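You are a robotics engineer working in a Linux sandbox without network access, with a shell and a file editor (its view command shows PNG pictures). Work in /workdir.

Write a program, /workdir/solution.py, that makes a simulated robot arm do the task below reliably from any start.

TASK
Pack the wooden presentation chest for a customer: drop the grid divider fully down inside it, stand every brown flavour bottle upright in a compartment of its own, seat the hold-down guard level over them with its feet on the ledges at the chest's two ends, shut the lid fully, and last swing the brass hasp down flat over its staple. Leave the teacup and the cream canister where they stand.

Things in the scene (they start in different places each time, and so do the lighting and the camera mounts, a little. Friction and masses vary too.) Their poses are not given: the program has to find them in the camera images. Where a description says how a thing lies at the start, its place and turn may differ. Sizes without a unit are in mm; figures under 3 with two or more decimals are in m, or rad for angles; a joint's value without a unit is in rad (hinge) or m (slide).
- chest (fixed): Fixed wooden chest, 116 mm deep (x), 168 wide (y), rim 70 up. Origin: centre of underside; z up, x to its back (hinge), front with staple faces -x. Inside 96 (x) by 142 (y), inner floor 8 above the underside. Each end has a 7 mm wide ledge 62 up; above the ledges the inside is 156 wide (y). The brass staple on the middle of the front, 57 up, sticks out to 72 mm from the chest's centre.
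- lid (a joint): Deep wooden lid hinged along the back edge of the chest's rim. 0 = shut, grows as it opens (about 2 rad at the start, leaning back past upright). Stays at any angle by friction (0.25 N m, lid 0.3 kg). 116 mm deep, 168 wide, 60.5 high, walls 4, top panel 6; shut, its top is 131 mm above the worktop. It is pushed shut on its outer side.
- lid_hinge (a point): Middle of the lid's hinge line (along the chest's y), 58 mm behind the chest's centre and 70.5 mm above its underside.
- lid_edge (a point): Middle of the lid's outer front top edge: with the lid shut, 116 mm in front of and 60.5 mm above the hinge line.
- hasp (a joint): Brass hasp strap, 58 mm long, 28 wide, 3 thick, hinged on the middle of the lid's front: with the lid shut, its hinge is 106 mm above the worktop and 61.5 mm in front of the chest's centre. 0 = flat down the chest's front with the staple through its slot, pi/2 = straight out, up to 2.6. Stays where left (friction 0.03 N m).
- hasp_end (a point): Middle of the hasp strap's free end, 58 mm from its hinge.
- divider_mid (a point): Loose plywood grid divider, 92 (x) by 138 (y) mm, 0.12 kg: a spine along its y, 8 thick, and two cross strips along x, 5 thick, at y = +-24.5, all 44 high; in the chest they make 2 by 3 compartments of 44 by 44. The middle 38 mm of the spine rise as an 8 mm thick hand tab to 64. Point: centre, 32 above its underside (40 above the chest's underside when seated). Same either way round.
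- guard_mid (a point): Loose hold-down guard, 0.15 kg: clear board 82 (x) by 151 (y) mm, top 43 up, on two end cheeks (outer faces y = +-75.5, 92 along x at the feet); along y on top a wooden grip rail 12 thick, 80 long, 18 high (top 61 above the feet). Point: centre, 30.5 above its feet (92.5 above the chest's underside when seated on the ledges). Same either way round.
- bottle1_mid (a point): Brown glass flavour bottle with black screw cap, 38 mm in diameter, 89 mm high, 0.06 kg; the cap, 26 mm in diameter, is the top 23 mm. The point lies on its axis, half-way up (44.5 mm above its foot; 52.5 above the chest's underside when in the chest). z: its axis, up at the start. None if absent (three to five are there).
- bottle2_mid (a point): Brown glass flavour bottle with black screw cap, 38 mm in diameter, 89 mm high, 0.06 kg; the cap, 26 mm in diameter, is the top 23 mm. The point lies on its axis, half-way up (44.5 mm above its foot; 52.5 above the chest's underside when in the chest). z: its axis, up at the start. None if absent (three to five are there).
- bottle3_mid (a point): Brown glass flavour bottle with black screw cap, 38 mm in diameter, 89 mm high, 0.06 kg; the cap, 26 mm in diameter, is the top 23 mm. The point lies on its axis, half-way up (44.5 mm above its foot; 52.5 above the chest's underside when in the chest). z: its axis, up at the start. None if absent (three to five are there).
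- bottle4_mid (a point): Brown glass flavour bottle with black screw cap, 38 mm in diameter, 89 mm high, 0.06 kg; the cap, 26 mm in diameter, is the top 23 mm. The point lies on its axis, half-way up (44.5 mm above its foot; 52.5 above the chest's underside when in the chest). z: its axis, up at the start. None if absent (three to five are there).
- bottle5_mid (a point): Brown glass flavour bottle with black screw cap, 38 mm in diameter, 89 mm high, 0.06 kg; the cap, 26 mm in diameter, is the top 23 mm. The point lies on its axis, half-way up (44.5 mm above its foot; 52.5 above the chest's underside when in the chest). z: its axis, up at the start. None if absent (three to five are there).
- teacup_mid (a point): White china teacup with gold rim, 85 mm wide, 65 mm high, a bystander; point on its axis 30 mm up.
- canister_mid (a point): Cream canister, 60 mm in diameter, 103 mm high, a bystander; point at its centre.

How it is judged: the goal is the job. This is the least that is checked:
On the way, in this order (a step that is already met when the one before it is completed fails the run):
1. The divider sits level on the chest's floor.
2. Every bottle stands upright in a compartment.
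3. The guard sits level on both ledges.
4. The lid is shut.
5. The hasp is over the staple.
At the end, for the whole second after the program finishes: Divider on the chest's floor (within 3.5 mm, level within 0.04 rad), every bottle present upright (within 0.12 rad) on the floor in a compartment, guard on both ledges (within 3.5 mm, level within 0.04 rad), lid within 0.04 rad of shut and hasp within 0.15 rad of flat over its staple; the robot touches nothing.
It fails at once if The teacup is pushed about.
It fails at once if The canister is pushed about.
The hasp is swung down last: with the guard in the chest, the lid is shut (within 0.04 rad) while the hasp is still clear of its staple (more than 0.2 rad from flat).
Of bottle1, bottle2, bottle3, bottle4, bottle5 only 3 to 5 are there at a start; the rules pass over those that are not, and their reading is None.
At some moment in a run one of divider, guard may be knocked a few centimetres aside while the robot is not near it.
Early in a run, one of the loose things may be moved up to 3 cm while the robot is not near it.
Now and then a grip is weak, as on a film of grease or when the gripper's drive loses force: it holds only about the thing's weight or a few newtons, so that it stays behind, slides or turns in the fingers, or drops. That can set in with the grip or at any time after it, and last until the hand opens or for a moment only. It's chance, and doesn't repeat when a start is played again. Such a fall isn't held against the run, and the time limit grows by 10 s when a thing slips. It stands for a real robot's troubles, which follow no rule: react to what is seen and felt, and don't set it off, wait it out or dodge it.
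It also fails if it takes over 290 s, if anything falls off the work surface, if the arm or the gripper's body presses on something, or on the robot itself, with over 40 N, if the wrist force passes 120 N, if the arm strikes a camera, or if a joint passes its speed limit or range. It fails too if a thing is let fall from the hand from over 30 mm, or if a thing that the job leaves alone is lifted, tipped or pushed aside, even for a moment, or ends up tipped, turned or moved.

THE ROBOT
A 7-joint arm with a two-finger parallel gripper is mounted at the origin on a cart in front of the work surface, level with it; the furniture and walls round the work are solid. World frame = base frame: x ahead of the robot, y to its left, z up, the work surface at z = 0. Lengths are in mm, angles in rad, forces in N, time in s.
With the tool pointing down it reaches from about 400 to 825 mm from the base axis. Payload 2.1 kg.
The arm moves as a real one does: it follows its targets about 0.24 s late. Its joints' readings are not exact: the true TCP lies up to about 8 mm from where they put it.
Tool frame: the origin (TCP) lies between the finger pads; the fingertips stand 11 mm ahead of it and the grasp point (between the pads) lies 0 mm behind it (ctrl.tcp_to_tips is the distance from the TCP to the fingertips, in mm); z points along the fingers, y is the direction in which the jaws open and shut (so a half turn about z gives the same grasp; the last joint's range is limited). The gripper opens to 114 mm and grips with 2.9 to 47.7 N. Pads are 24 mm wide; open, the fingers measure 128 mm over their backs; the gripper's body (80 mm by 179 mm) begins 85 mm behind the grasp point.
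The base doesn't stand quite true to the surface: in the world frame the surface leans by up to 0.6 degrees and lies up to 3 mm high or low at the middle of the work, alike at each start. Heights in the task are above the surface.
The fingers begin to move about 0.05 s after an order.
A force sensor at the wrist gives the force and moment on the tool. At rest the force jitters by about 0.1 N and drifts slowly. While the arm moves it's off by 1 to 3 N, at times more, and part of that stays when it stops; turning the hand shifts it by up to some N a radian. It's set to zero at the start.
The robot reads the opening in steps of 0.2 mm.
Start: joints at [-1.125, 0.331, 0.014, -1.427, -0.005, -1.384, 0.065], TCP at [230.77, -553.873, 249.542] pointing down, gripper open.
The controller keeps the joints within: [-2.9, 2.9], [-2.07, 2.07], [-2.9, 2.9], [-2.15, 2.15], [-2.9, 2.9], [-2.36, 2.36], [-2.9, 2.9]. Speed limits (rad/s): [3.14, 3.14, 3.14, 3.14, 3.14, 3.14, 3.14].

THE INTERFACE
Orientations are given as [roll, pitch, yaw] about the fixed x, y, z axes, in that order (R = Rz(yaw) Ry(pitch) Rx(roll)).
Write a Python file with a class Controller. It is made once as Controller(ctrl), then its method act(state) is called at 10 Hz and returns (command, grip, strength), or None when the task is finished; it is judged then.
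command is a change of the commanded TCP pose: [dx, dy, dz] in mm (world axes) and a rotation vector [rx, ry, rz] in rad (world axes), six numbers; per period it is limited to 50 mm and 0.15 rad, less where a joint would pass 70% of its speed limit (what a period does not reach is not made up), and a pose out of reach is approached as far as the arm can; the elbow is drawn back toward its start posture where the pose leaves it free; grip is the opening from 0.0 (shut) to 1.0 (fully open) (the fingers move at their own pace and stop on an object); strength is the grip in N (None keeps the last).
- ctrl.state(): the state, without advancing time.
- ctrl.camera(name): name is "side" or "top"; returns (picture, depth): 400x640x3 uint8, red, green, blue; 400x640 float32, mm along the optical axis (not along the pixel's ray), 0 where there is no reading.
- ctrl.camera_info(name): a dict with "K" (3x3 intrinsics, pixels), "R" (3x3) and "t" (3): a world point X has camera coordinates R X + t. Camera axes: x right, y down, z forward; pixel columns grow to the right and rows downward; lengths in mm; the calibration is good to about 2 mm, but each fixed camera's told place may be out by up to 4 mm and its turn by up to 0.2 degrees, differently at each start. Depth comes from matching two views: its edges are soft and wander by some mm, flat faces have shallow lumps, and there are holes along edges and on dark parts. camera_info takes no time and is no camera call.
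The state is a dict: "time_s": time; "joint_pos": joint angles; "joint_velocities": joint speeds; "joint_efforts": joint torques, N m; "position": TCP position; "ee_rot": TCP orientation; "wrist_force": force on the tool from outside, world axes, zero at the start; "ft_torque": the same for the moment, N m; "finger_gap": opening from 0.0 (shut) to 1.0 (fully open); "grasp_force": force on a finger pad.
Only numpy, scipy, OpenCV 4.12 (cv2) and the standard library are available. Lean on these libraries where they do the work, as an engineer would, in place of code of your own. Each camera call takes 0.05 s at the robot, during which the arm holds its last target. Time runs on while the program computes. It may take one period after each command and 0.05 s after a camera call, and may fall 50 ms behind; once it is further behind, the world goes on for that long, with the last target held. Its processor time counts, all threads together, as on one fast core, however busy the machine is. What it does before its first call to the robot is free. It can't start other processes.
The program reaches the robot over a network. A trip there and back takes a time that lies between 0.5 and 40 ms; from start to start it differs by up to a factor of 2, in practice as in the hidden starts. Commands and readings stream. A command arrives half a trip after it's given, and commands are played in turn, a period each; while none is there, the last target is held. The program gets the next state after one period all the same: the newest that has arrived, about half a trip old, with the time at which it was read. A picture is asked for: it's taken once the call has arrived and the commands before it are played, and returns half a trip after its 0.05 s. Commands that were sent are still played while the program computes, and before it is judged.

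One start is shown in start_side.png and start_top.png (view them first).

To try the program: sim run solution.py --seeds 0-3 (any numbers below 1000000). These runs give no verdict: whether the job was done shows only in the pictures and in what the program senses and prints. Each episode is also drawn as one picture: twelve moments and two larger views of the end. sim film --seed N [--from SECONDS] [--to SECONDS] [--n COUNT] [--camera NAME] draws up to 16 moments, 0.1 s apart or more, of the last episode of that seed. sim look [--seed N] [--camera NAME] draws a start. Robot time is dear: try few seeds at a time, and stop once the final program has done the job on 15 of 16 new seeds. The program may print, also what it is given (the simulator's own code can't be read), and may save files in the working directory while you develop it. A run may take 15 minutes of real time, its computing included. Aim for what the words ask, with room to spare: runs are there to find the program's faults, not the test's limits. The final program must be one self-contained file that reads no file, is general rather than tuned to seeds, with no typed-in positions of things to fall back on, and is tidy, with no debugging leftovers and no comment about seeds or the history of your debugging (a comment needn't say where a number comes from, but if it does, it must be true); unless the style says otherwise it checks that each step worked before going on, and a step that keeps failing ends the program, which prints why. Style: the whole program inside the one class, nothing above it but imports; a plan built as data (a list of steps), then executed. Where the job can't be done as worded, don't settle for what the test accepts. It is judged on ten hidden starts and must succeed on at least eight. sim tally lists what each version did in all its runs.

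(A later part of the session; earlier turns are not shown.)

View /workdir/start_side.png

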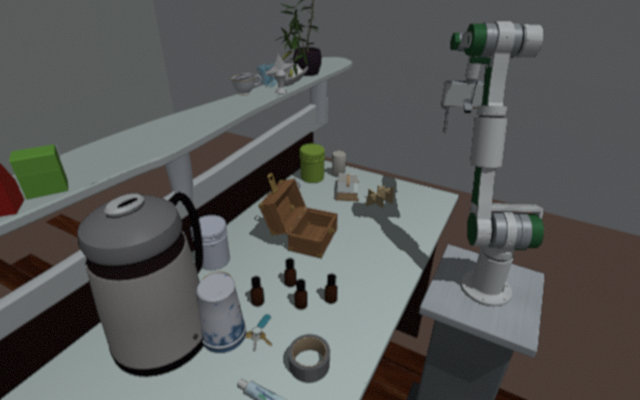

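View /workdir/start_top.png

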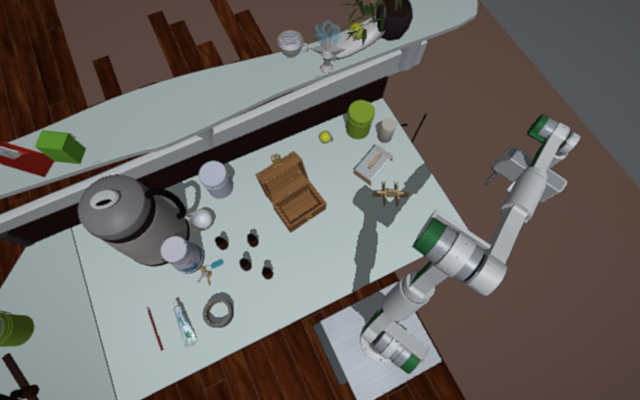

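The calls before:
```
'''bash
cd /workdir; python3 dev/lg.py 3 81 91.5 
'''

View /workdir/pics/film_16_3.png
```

```text
81.1 [441.4 241.5  82.0] 1.57 e [-0.8 -0.6 -0.6] F [-1.7 -1.0 -0.2] M [-1.1 -0.3 -0.1] gap 26.3/10 f 11.8
81.2 [441.4 241.5  82.0] 1.57 e [-0.8 -0.4 -0.6] F [-1.7 -1.3 -0.9] M [-1.2  3.6  1.4] gap 26.3/0 f 11.8
81.3 [441.4 241.5  82.0] 1.57 e [-0.7 -0.3 -0.6] F [-1.7 -1.2 -1.3] M [0.1 3.1 1.0] gap 26.3/40 f 11.8
81.4 [441.4 241.5  82.0] 1.57 e [-0.4 -0.1 -0.3] F [-1.9 -1.1 -0.7] M [0.5 2.7 0.5] gap 29.1/40 f 0.0
81.5 [441.4 241.5  82.0] 1.57 e [-0.0  0.0 -0.1] F [-1.6 -1.0 -0.4] M [0.6 2.2 0.6] gap 38.1/40 f 0.0
81.6 [441.4 241.5  82.0] 1.56 e [0.0 0.1 0.0] F [-1.6 -1.1 -0.5] M [0.6 3.5 0.7] gap 39.8/40 f 0.0
81.7 [441.4 241.4  82.0] 1.52 e [0.1 0.0 0.0] F [-1.7 -1.1 -0.4] M [0.6 3.3 1.6] gap 39.9/40 f 0.0
81.8 [441.3 241.4  82.0] 1.45 e [0.1 0.1 0.0] F [-1.4 -1.1 -0.9] M [0.6 3.0 1.8] gap 39.9/40 f 0.0
81.9 [441.3 241.4  82.0] 1.37 e [0.2 0.1 0.0] F [-1.7 -1.0 -1.6] M [-0.3  3.7  1.7] gap 39.9/40 f 0.0
82.0 [441.2 241.4  82.0] 1.27 e [0.2 0.1 0.0] F [-1.7 -0.9 -0.2] M [0.8 2.9 1.4] gap 39.9/40 f 0.0
82.1 [441.2 241.4  82.0] 1.16 e [0.2 0.1 0.0] F [-1.5 -1.0 -0.3] M [0.4 1.9 0.6] gap 39.9/40 f 0.0
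82.2 [441.1 241.4  82.0] 1.04 e [0.3 0.1 0.0] F [-0.9 -1.9  0.7] M [0.1 2.0 0.7] gap 39.9/40 f 0.0
82.3 [441.1 241.3  82.0] 0.92 e [ 0.3  0.2 -0.0] F [-2.1 -0.8  0.3] M [1.3 2.9 0.4] gap 39.9/40 f 0.0
82.4 [441.0 241.3  82.0] 0.79 e [ 0.3  0.2 -0.0] F [-1.8  0.3  0.6] M [1.3 1.9 1.0] gap 39.9/40 f 0.0
82.5 [441.0 241.3  82.0] 0.66 e [ 0.3  0.2 -0.0] F [-1.2 -0.5  0.8] M [0.2 2.1 0.8] gap 39.9/40 f 0.0
82.6 [440.9 241.2  82.0] 0.53 e [ 0.3  0.2 -0.0] F [-1.5 -0.9 -1.6] M [1.6 1.9 0.8] gap 39.9/40 f 0.0
82.7 [440.9 241.2  82.0] 0.41 e [ 0.3  0.2 -0.0] F [-3.2 -2.8 -0.6] M [1.2 1.8 0.9] gap 39.9/40 f 0.0
82.8 [440.8 241.2  82.0] 0.30 e [ 0.3  0.3 -0.0] F [-2.3 -0.7 -0.5] M [ 0.6  2.2 -0.1] gap 39.9/40 f 0.0
82.9 [440.8 241.2  82.0] 0.20 e [ 0.2  0.3 -0.1] F [-1.8 -1.0  0.4] M [0.4 1.9 0.1] gap 39.9/40 f 0.0
83.0 [440.7 241.2  82.0] 0.12 e [ 0.2  0.3 -0.0] F [-1.4  0.1 -0.2] M [ 1.1  2.5 -0.0] gap 39.9/40 f 0.0
83.1 [440.7 241.1  82.0] 0.05 e [ 0.2  0.3 -0.0] F [-1.6  0.2 -1.0] M [ 1.0  2.4 -0.1] gap 39.9/40 f 0.0
83.2 [440.7 241.1  82.0] 0.01 e [ 0.2  0.3 -0.0] F [-0.7  0.8 -0.0] M [ 0.8  2.0 -0.3] gap 39.9/40 f 0.0
83.3 [440.7 241.1  82.0] 0.00 e [ 0.1  0.3 -0.0] F [-0.7  0.5 -0.9] M [ 2.0  1.1 -0.1] gap 39.9/40 f 0.0
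83.4 [440.7 241.1  78.0] 0.00 e [0.1 0.3 4.0] F [-0.4  0.3 -0.5] M [ 0.6  0.9 -0.7] gap 39.9/40 f 0.0
83.5 [440.7 241.1  78.0] 0.00 e [0.1 0.3 3.9] F [-0.1 -0.4 -0.9] M [ 1.1  0.8 -0.5] gap 39.9/40 f 0.0
83.6 [440.7 241.1  78.0] 0.00 e [0.3 0.4 3.2] F [-0.9 -0.1 -0.5] M [2.2 1.7 0.9] gap 39.9/40 f 0.0
83.7 [440.7 241.1  78.0] 0.00 e [1.3 0.8 2.6] F [-1.1 -0.4 -0.8] M [0.2 0.7 0.6] gap 39.9/40 f 0.0
83.8 [440.7 241.1  78.0] 0.00 e [1.5 1.2 2.0] F [-1.2  0.1 -0.0] M [1.5 1.5 0.3] gap 39.9/40 f 0.0
83.9 [440.7 241.1  78.0] 0.00 e [0.9 0.9 1.0] F [-1.0  0.2 -0.6] M [ 0.9  1.3 -0.1] gap 39.9/40 f 0.0
84.0 [440.7 241.1  78.0] 0.00 e [0.5 0.5 0.2] F [-1.1  0.7 -0.2] M [0.4 0.1 0.4] gap 39.9/34 f 0.0
84.1 [440.7 241.1  78.0] 0.00 e [ 0.2  0.2 -0.5] F [-0.6 -0.1 -0.6] M [ 1.3 -0.0 -1.0] gap 37.1/30 f 0.0
84.2 [440.7 241.1  78.0] 0.00 e [-0.0 -0.1 -1.1] F [-0.5  0.5 -0.1] M [ 1.6  0.9 -0.3] gap 32.1/26 f 0.0
84.3 [440.7 241.1  78.0] 0.00 e [-0.2 -0.2 -1.1] F [-0.8  0.2 -0.2] M [1.0 0.5 0.0] gap 28.0/22 f 0.0
84.4 [440.7 241.1  78.0] 0.00 e [-0.1 -0.1 -0.8] F [-0.5  0.3 -1.0] M [2.0 1.5 0.0] gap 25.4/18 f 35.0
84.5 [440.7 241.1  78.0] 0.00 e [-0.2 -0.2 -0.6] F [-0.5  0.3 -0.5] M [0.0 0.4 0.2] gap 25.4/14 f 35.0
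84.6 [440.7 241.1  78.0] 0.00 e [-0.1 -0.1 -0.3] F [-0.9 -0.1 -1.0] M [ 2.3  1.2 -0.6] gap 25.4/10 f 35.0
84.7 [440.7 241.1  78.0] 0.00 e [-0.0 -0.1 -0.1] F [-0.8  0.1 -0.9] M [0.7 0.8 0.2] gap 25.4/0 f 35.0
84.8 [440.7 241.1  82.0] 0.00 e [ 0.0 -0.0 -4.1] F [-0.8  0.1 -0.7] M [ 1.3  1.2 -1.1] gap 25.4/0 f 35.0
84.9 [440.7 241.1  86.0] 0.00 e [ 0.0 -0.0 -7.9] F [-0.8  0.0 -0.7] M [0.4 1.7 0.1] gap 25.4/0 f 35.0
85.0 [442.3 237.8  86.0] 0.00 e [-1.8  3.2 -6.9] F [-0.7 -0.0 -1.2] M [1.0 0.9 0.4] gap 25.4/0 f 35.0
85.1 [446.9 228.7  86.0] 0.00 e [-7.4 11.6 -5.0] F [-1.0 -0.5 -0.6] M [ 1.5  2.5 -0.5] gap 25.4/0 f 35.0
85.2 [453.7 215.0  86.0] 0.00 e [-14.4  24.1  -3.3] F [-1.5  0.2 -1.6] M [ 1.2  3.3 -0.1] gap 25.4/0 f 35.0
85.3 [462.1 198.2  86.0] 0.01 e [-20.8  38.6  -1.8] F [-1.2  1.7 -1.2] M [3.1 2.1 0.2] gap 25.4/0 f 35.0
85.4 [471.5 179.4  86.0] 0.01 e [-25.4  49.7  -1.0] F [-0.6  1.8 -1.3] M [ 4.3  2.6 -1.0] gap 25.4/0 f 35.0
85.5 [481.2 160.0  86.0] 0.01 e [-28.4  57.1  -0.3] F [-1.4  0.0 -1.4] M [ 3.3  1.4 -0.2] gap 25.4/0 f 35.0
85.6 [490.6 141.2  86.0] 0.02 e [-29.6  60.6   0.8] F [-1.1 -0.1 -1.5] M [2.8 1.3 0.3] gap 25.4/0 f 35.0
85.7 [499.0 124.3  86.0] 0.02 e [-28.8  60.2   1.7] F [-0.8 -0.3 -1.3] M [ 1.8  1.7 -0.5] gap 25.4/0 f 35.0
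85.8 [505.8 110.7  86.0] 0.02 e [-26.4  55.6   2.0] F [-1.7  0.1 -2.3] M [1.3 2.0 0.4] gap 25.4/0 f 35.0
85.9 [510.4 101.6  86.0] 0.03 e [-21.8  46.3   2.0] F [-1.2  0.7 -1.6] M [ 1.6  1.3 -0.3] gap 25.4/0 f 35.0
86.0 [512.0  98.2  86.0] 0.03 e [-15.0  31.5   2.1] F [-2.4 -1.3 -0.6] M [-6.1 -0.6  0.3] gap 25.4/0 f 35.0
86.1 [512.0  98.2  90.9] 0.03 e [-8.6 18.1 -2.8] F [-2.7 -0.5 -1.3] M [-1.7  0.2 -0.9] gap 25.4/0 f 35.0
86.2 [512.0  98.2 103.5] 0.03 e [ -4.1   8.2 -15.7] F [-1.0  2.0 -1.7] M [-0.7  0.0  0.5] gap 25.4/0 f 35.0
86.3 [512.0  98.2 120.8] 0.03 e [ -2.1   2.6 -31.9] F [-1.2 -0.2 -1.3] M [-1.7  1.1  0.5] gap 25.4/0 f 35.0
86.4 [512.0  98.2 139.6] 0.03 e [ -1.7   0.9 -47.1] F [ 0.2 -0.3 -1.8] M [0.0 1.4 0.2] gap 25.4/0 f 35.0
86.5 [512.0  98.2 156.8] 0.03 e [ -0.9   0.6 -53.9] F [-0.7  0.6 -1.8] M [ 0.9  1.2 -0.2] gap 25.4/0 f 35.0
86.6 [512.0  98.2 169.4] 0.03 e [ -0.1   0.6 -51.5] F [-0.6  0.6 -2.0] M [ 1.4  1.0 -0.4] gap 25.4/0 f 35.0
86.7 [512.0  98.2 174.3] 0.03 e [  0.3   0.7 -39.9] F [-2.0 -0.5 -0.7] M [ 0.7  0.8 -0.4] gap 25.4/0 f 35.0
86.8 [512.1  94.1 174.3] 0.03 e [  0.4   4.8 -24.5] F [-0.5 -0.8  0.3] M [ 0.8  1.5 -0.2] gap 25.4/0 f 35.0
86.9 [512.4  83.0 174.3] 0.03 e [  0.2  15.8 -12.8] F [-1.1  0.2 -0.8] M [0.9 1.7 0.3] gap 25.4/0 f 35.0
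87.0 [512.8  66.9 174.3] 0.03 e [-0.6 31.2 -6.1] F [-0.3 -0.3 -0.7] M [ 2.4  1.5 -1.0] gap 25.4/0 f 35.0
87.1 [513.3  47.8 174.3] 0.03 e [-1.3 46.0 -3.0] F [-0.6  0.5 -2.1] M [7.0 1.1 0.3] gap 25.4/0 f 35.0
87.2 [513.8  27.7 174.3] 0.03 e [-1.1 56.6 -1.1] F [-0.9  0.6  0.3] M [6.2 2.6 0.5] gap 25.4/0 f 35.0
87.3 [514.3   8.6 174.3] 0.03 e [ 0.3 60.9  0.5] F [-0.7  0.9 -1.7] M [ 2.8  2.0 -0.1] gap 25.4/0 f 35.0
87.4 [514.8  -7.5 174.3] 0.03 e [ 1.3 59.2  1.6] F [-1.2 -0.6  0.3] M [ 0.8  1.5 -0.1] gap 25.4/0 f 35.0
87.5 [515.0 -18.6 174.3] 0.03 e [ 1.7 51.6  1.7] F [-0.1  0.2 -1.3] M [ 1.4  1.1 -0.1] gap 25.4/0 f 35.0
87.6 [515.1 -22.7 174.3] 0.03 e [ 2.0 37.2  1.9] F [-1.9 -0.4 -1.0] M [-0.9  2.1 -0.6] gap 25.4/0 f 35.0
87.7 [515.1 -22.7 170.2] 0.03 e [ 1.7 20.1  6.1] F [-1.6 -0.8  1.2] M [-2.3  2.3  0.0] gap 25.4/0 f 35.0
87.8 [515.1 -22.7 160.5] 0.03 e [ 1.4  9.9 15.8] F [-0.6  0.2 -0.4] M [-2.6  1.0  0.7] gap 25.4/0 f 35.0
87.9 [515.1 -22.7 148.8] 0.03 e [ 1.0  3.7 26.3] F [-1.7  0.4 -0.9] M [ 0.4  3.1 -0.7] gap 25.4/0 f 35.0
88.0 [515.1 -22.7 139.1] 0.03 e [ 0.7  0.8 31.1] F [-0.8 -0.3 -1.0] M [-0.5  2.6 -0.5] gap 25.4/0 f 35.0
88.1 [515.1 -22.7 135.0] 0.03 e [ 0.5  0.4 26.6] F [-0.8  0.2 -0.4] M [2.2 1.4 0.6] gap 25.4/0 f 35.0
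88.2 [515.1 -22.7 135.0] 0.03 e [ 0.2  0.4 16.8] F [-1.1 -0.9 -1.7] M [0.5 1.6 0.9] gap 25.4/0 f 35.0
88.3 [515.1 -22.7 135.0] 0.03 e [-0.6  0.3 10.0] F [-2.0  0.2  8.9] M [14.1 -4.5 -1.3] gap 25.4/0 f 35.0
88.4 [515.1 -22.7 135.0] 0.03 e [-0.0  0.3  9.5] F [-6.1  1.0 21.2] M [25.6 84.6  2.0] gap 25.4/0 f 35.0
88.5 [515.1 -22.7 135.0] 0.03 e [0.5 0.2 9.3] F [-8.0  1.4 27.8] M [ 40.1 129.6   3.1] gap 25.4/0 f 35.0
88.6 [515.1 -22.7 135.0] 0.03 e [0.7 0.1 9.2] F [-8.9  1.4 31.6] M [ 48.3 152.3   3.6] gap 25.4/0 f 35.0
88.7 [515.1 -22.7 135.0] 0.03 e [ 0.8 -0.0  9.1] F [-9.2  1.6 31.9] M [ 64.3 155.4   6.1] gap 25.4/0 f 35.0
88.8 [515.1 -22.7 135.0] 0.03 e [ 0.8 -0.1  9.2] F [-9.3  1.4 31.9] M [ 54.7 160.2   5.5] gap 25.4/0 f 35.0
88.9 [515.1 -22.7 135.0] 0.03 e [ 0.9 -0.0  9.2] F [-9.4  1.5 32.1] M [ 56.0 161.5   5.3] gap 25.4/0 f 35.0
89.0 [515.1 -22.7 135.0] 0.03 e [ 0.9 -0.0  9.2] F [-9.4  1.6 32.2] M [ 55.6 161.9   5.6] gap 25.4/0 f 34.9
89.1 [515.1 -22.7 135.0] 0.03 e [ 0.9 -0.1  9.2] F [-9.4  1.5 32.0] M [ 56.0 161.6   5.5] gap 25.4/0 f 34.9
89.2 [515.1 -22.7 135.0] 0.03 e [ 0.9 -0.1  9.2] F [-9.4  1.5 32.0] M [ 55.2 162.7   5.8] gap 25.4/0 f 34.9
89.3 [515.1 -22.7 135.0] 0.03 e [ 1.0 -0.1  9.2] F [-9.6  1.6 31.9] M [ 56.8 163.2   5.7] gap 25.4/0 f 35.0
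89.4 [515.1 -22.7 135.0] 0.03 e [ 0.9 -0.1  9.2] F [-9.4  1.5 31.9] M [ 55.6 162.8   6.1] gap 25.4/0 f 35.0
89.5 [515.1 -22.7 135.0] 0.03 e [ 0.9 -0.0  9.2] F [-9.5  1.4 32.1] M [ 54.5 162.2   5.3] gap 25.4/0 f 35.0
89.6 [515.1 -22.7 135.0] 0.03 e [ 1.0 -0.0  9.2] F [-9.3  1.5 31.9] M [ 55.5 162.0   5.1] gap 25.4/0 f 35.0
89.7 [515.1 -22.7 135.0] 0.03 e [ 1.0 -0.0  9.2] F [-9.4  1.4 31.9] M [ 55.7 162.5   6.3] gap 25.4/0 f 35.0
89.8 [515.1 -22.7 135.0] 0.03 e [ 0.9 -0.0  9.2] F [-9.4  1.5 31.9] M [ 54.7 162.0   5.7] gap 25.4/0 f 35.0
89.9 [515.1 -22.7 135.0] 0.03 e [ 0.9 -0.0  9.2] F [-9.4  1.4 32.1] M [ 54.4 160.7   5.7] gap 25.4/0 f 35.0
90.0 [515.1 -22.7 133.8] 0.03 e [ 0.9 -0.0 10.4] F [-9.3  1.5 32.0] M [ 54.8 161.7   5.9] gap 25.4/0 f 35.0
90.1 [515.1 -22.7 132.6] 0.03 e [ 0.9 -0.0 11.6] F [-9.5  1.4 31.9] M [ 54.4 162.4   4.9] gap 25.4/0 f 34.9
90.2 [515.1 -22.7 131.4] 0.03 e [ 0.9 -0.0 12.8] F [-9.6  1.7 32.1] M [ 54.6 163.8   5.0] gap 25.4/0 f 35.0
90.3 [515.1 -22.7 130.2] 0.03 e [ 0.9 -0.1 14.0] F [-9.9  1.4 31.8] M [ 54.1 164.5   5.5] gap 25.4/0 f 35.0
90.4 [515.1 -22.7 129.0] 0.03 e [ 0.9 -0.1 15.2] F [-10.1   1.4  32.1] M [ 54.2 168.8   5.2] gap 25.4/0 f 35.0
90.5 [515.1 -22.7 127.8] 0.03 e [ 0.8 -0.1 16.3] F [-10.0   1.5  32.1] M [ 55.7 173.7   6.9] gap 25.4/0 f 35.0
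90.6 [515.1 -22.7 126.6] 0.03 e [ 1.2 -0.1 17.6] F [-11.0   1.9  34.9] M [ 63.9 200.0   7.4] gap 25.4/0 f 34.9
90.7 [515.1 -22.7 125.4] 0.03 e [ 4.9 -1.3 19.1] F [-7.2  0.2 29.5] M [ 45.0 110.6   2.4] gap 25.4/0 f 35.0
90.8 [517.1 -22.7 144.9] 0.03 e [ 5.1 -2.6  0.0] F [-7.3  2.1 38.0] M [ 63.6 101.9  10.3] gap 25.4/0 f 34.9
90.9 [517.1 -22.7 140.0] 0.03 e [ 5.4 -2.7  5.0] F [-8.6  2.6 39.9] M [ 68.9 114.6  10.1] gap 25.4/0 f 34.9
91.0 [517.1 -22.7 135.0] 0.03 e [ 5.2 -2.6 10.1] F [-5.9  1.4 29.8] M [38.1 56.9  6.4] gap 25.4/0 f 35.0
91.1 [522.0 -25.0 143.2] 0.03 e [0.0 0.0 2.0] F [-2.4  0.3 22.5] M [ 9.3 -0.3  3.2] gap 25.4/0 f 35.0
91.2 [522.0 -25.0 141.2] 0.03 e [-0.1 -0.0  4.0] F [-2.8  0.3 22.4] M [ 6.6 -2.8  2.9] gap 25.4/0 f 35.0
91.3 [522.0 -25.0 139.2] 0.03 e [ 0.1 -0.1  6.1] F [-1.7 -0.1 16.8] M [-4.3 -7.4  0.7] gap 25.4/0 f 35.0
91.4 [522.0 -25.0 137.2] 0.03 e [ 0.5 -0.1  8.3] F [-1.9  0.2 15.3] M [ 8.6 -5.5  0.7] gap 25.4/0 f 35.0
91.5 [522.0 -25.0 135.2] 0.03 e [ 0.7 -0.2 10.3] F [-2.9  0.8 17.9] M [19.1 13.3  2.3] gap 25.4/0 f 35.0
```

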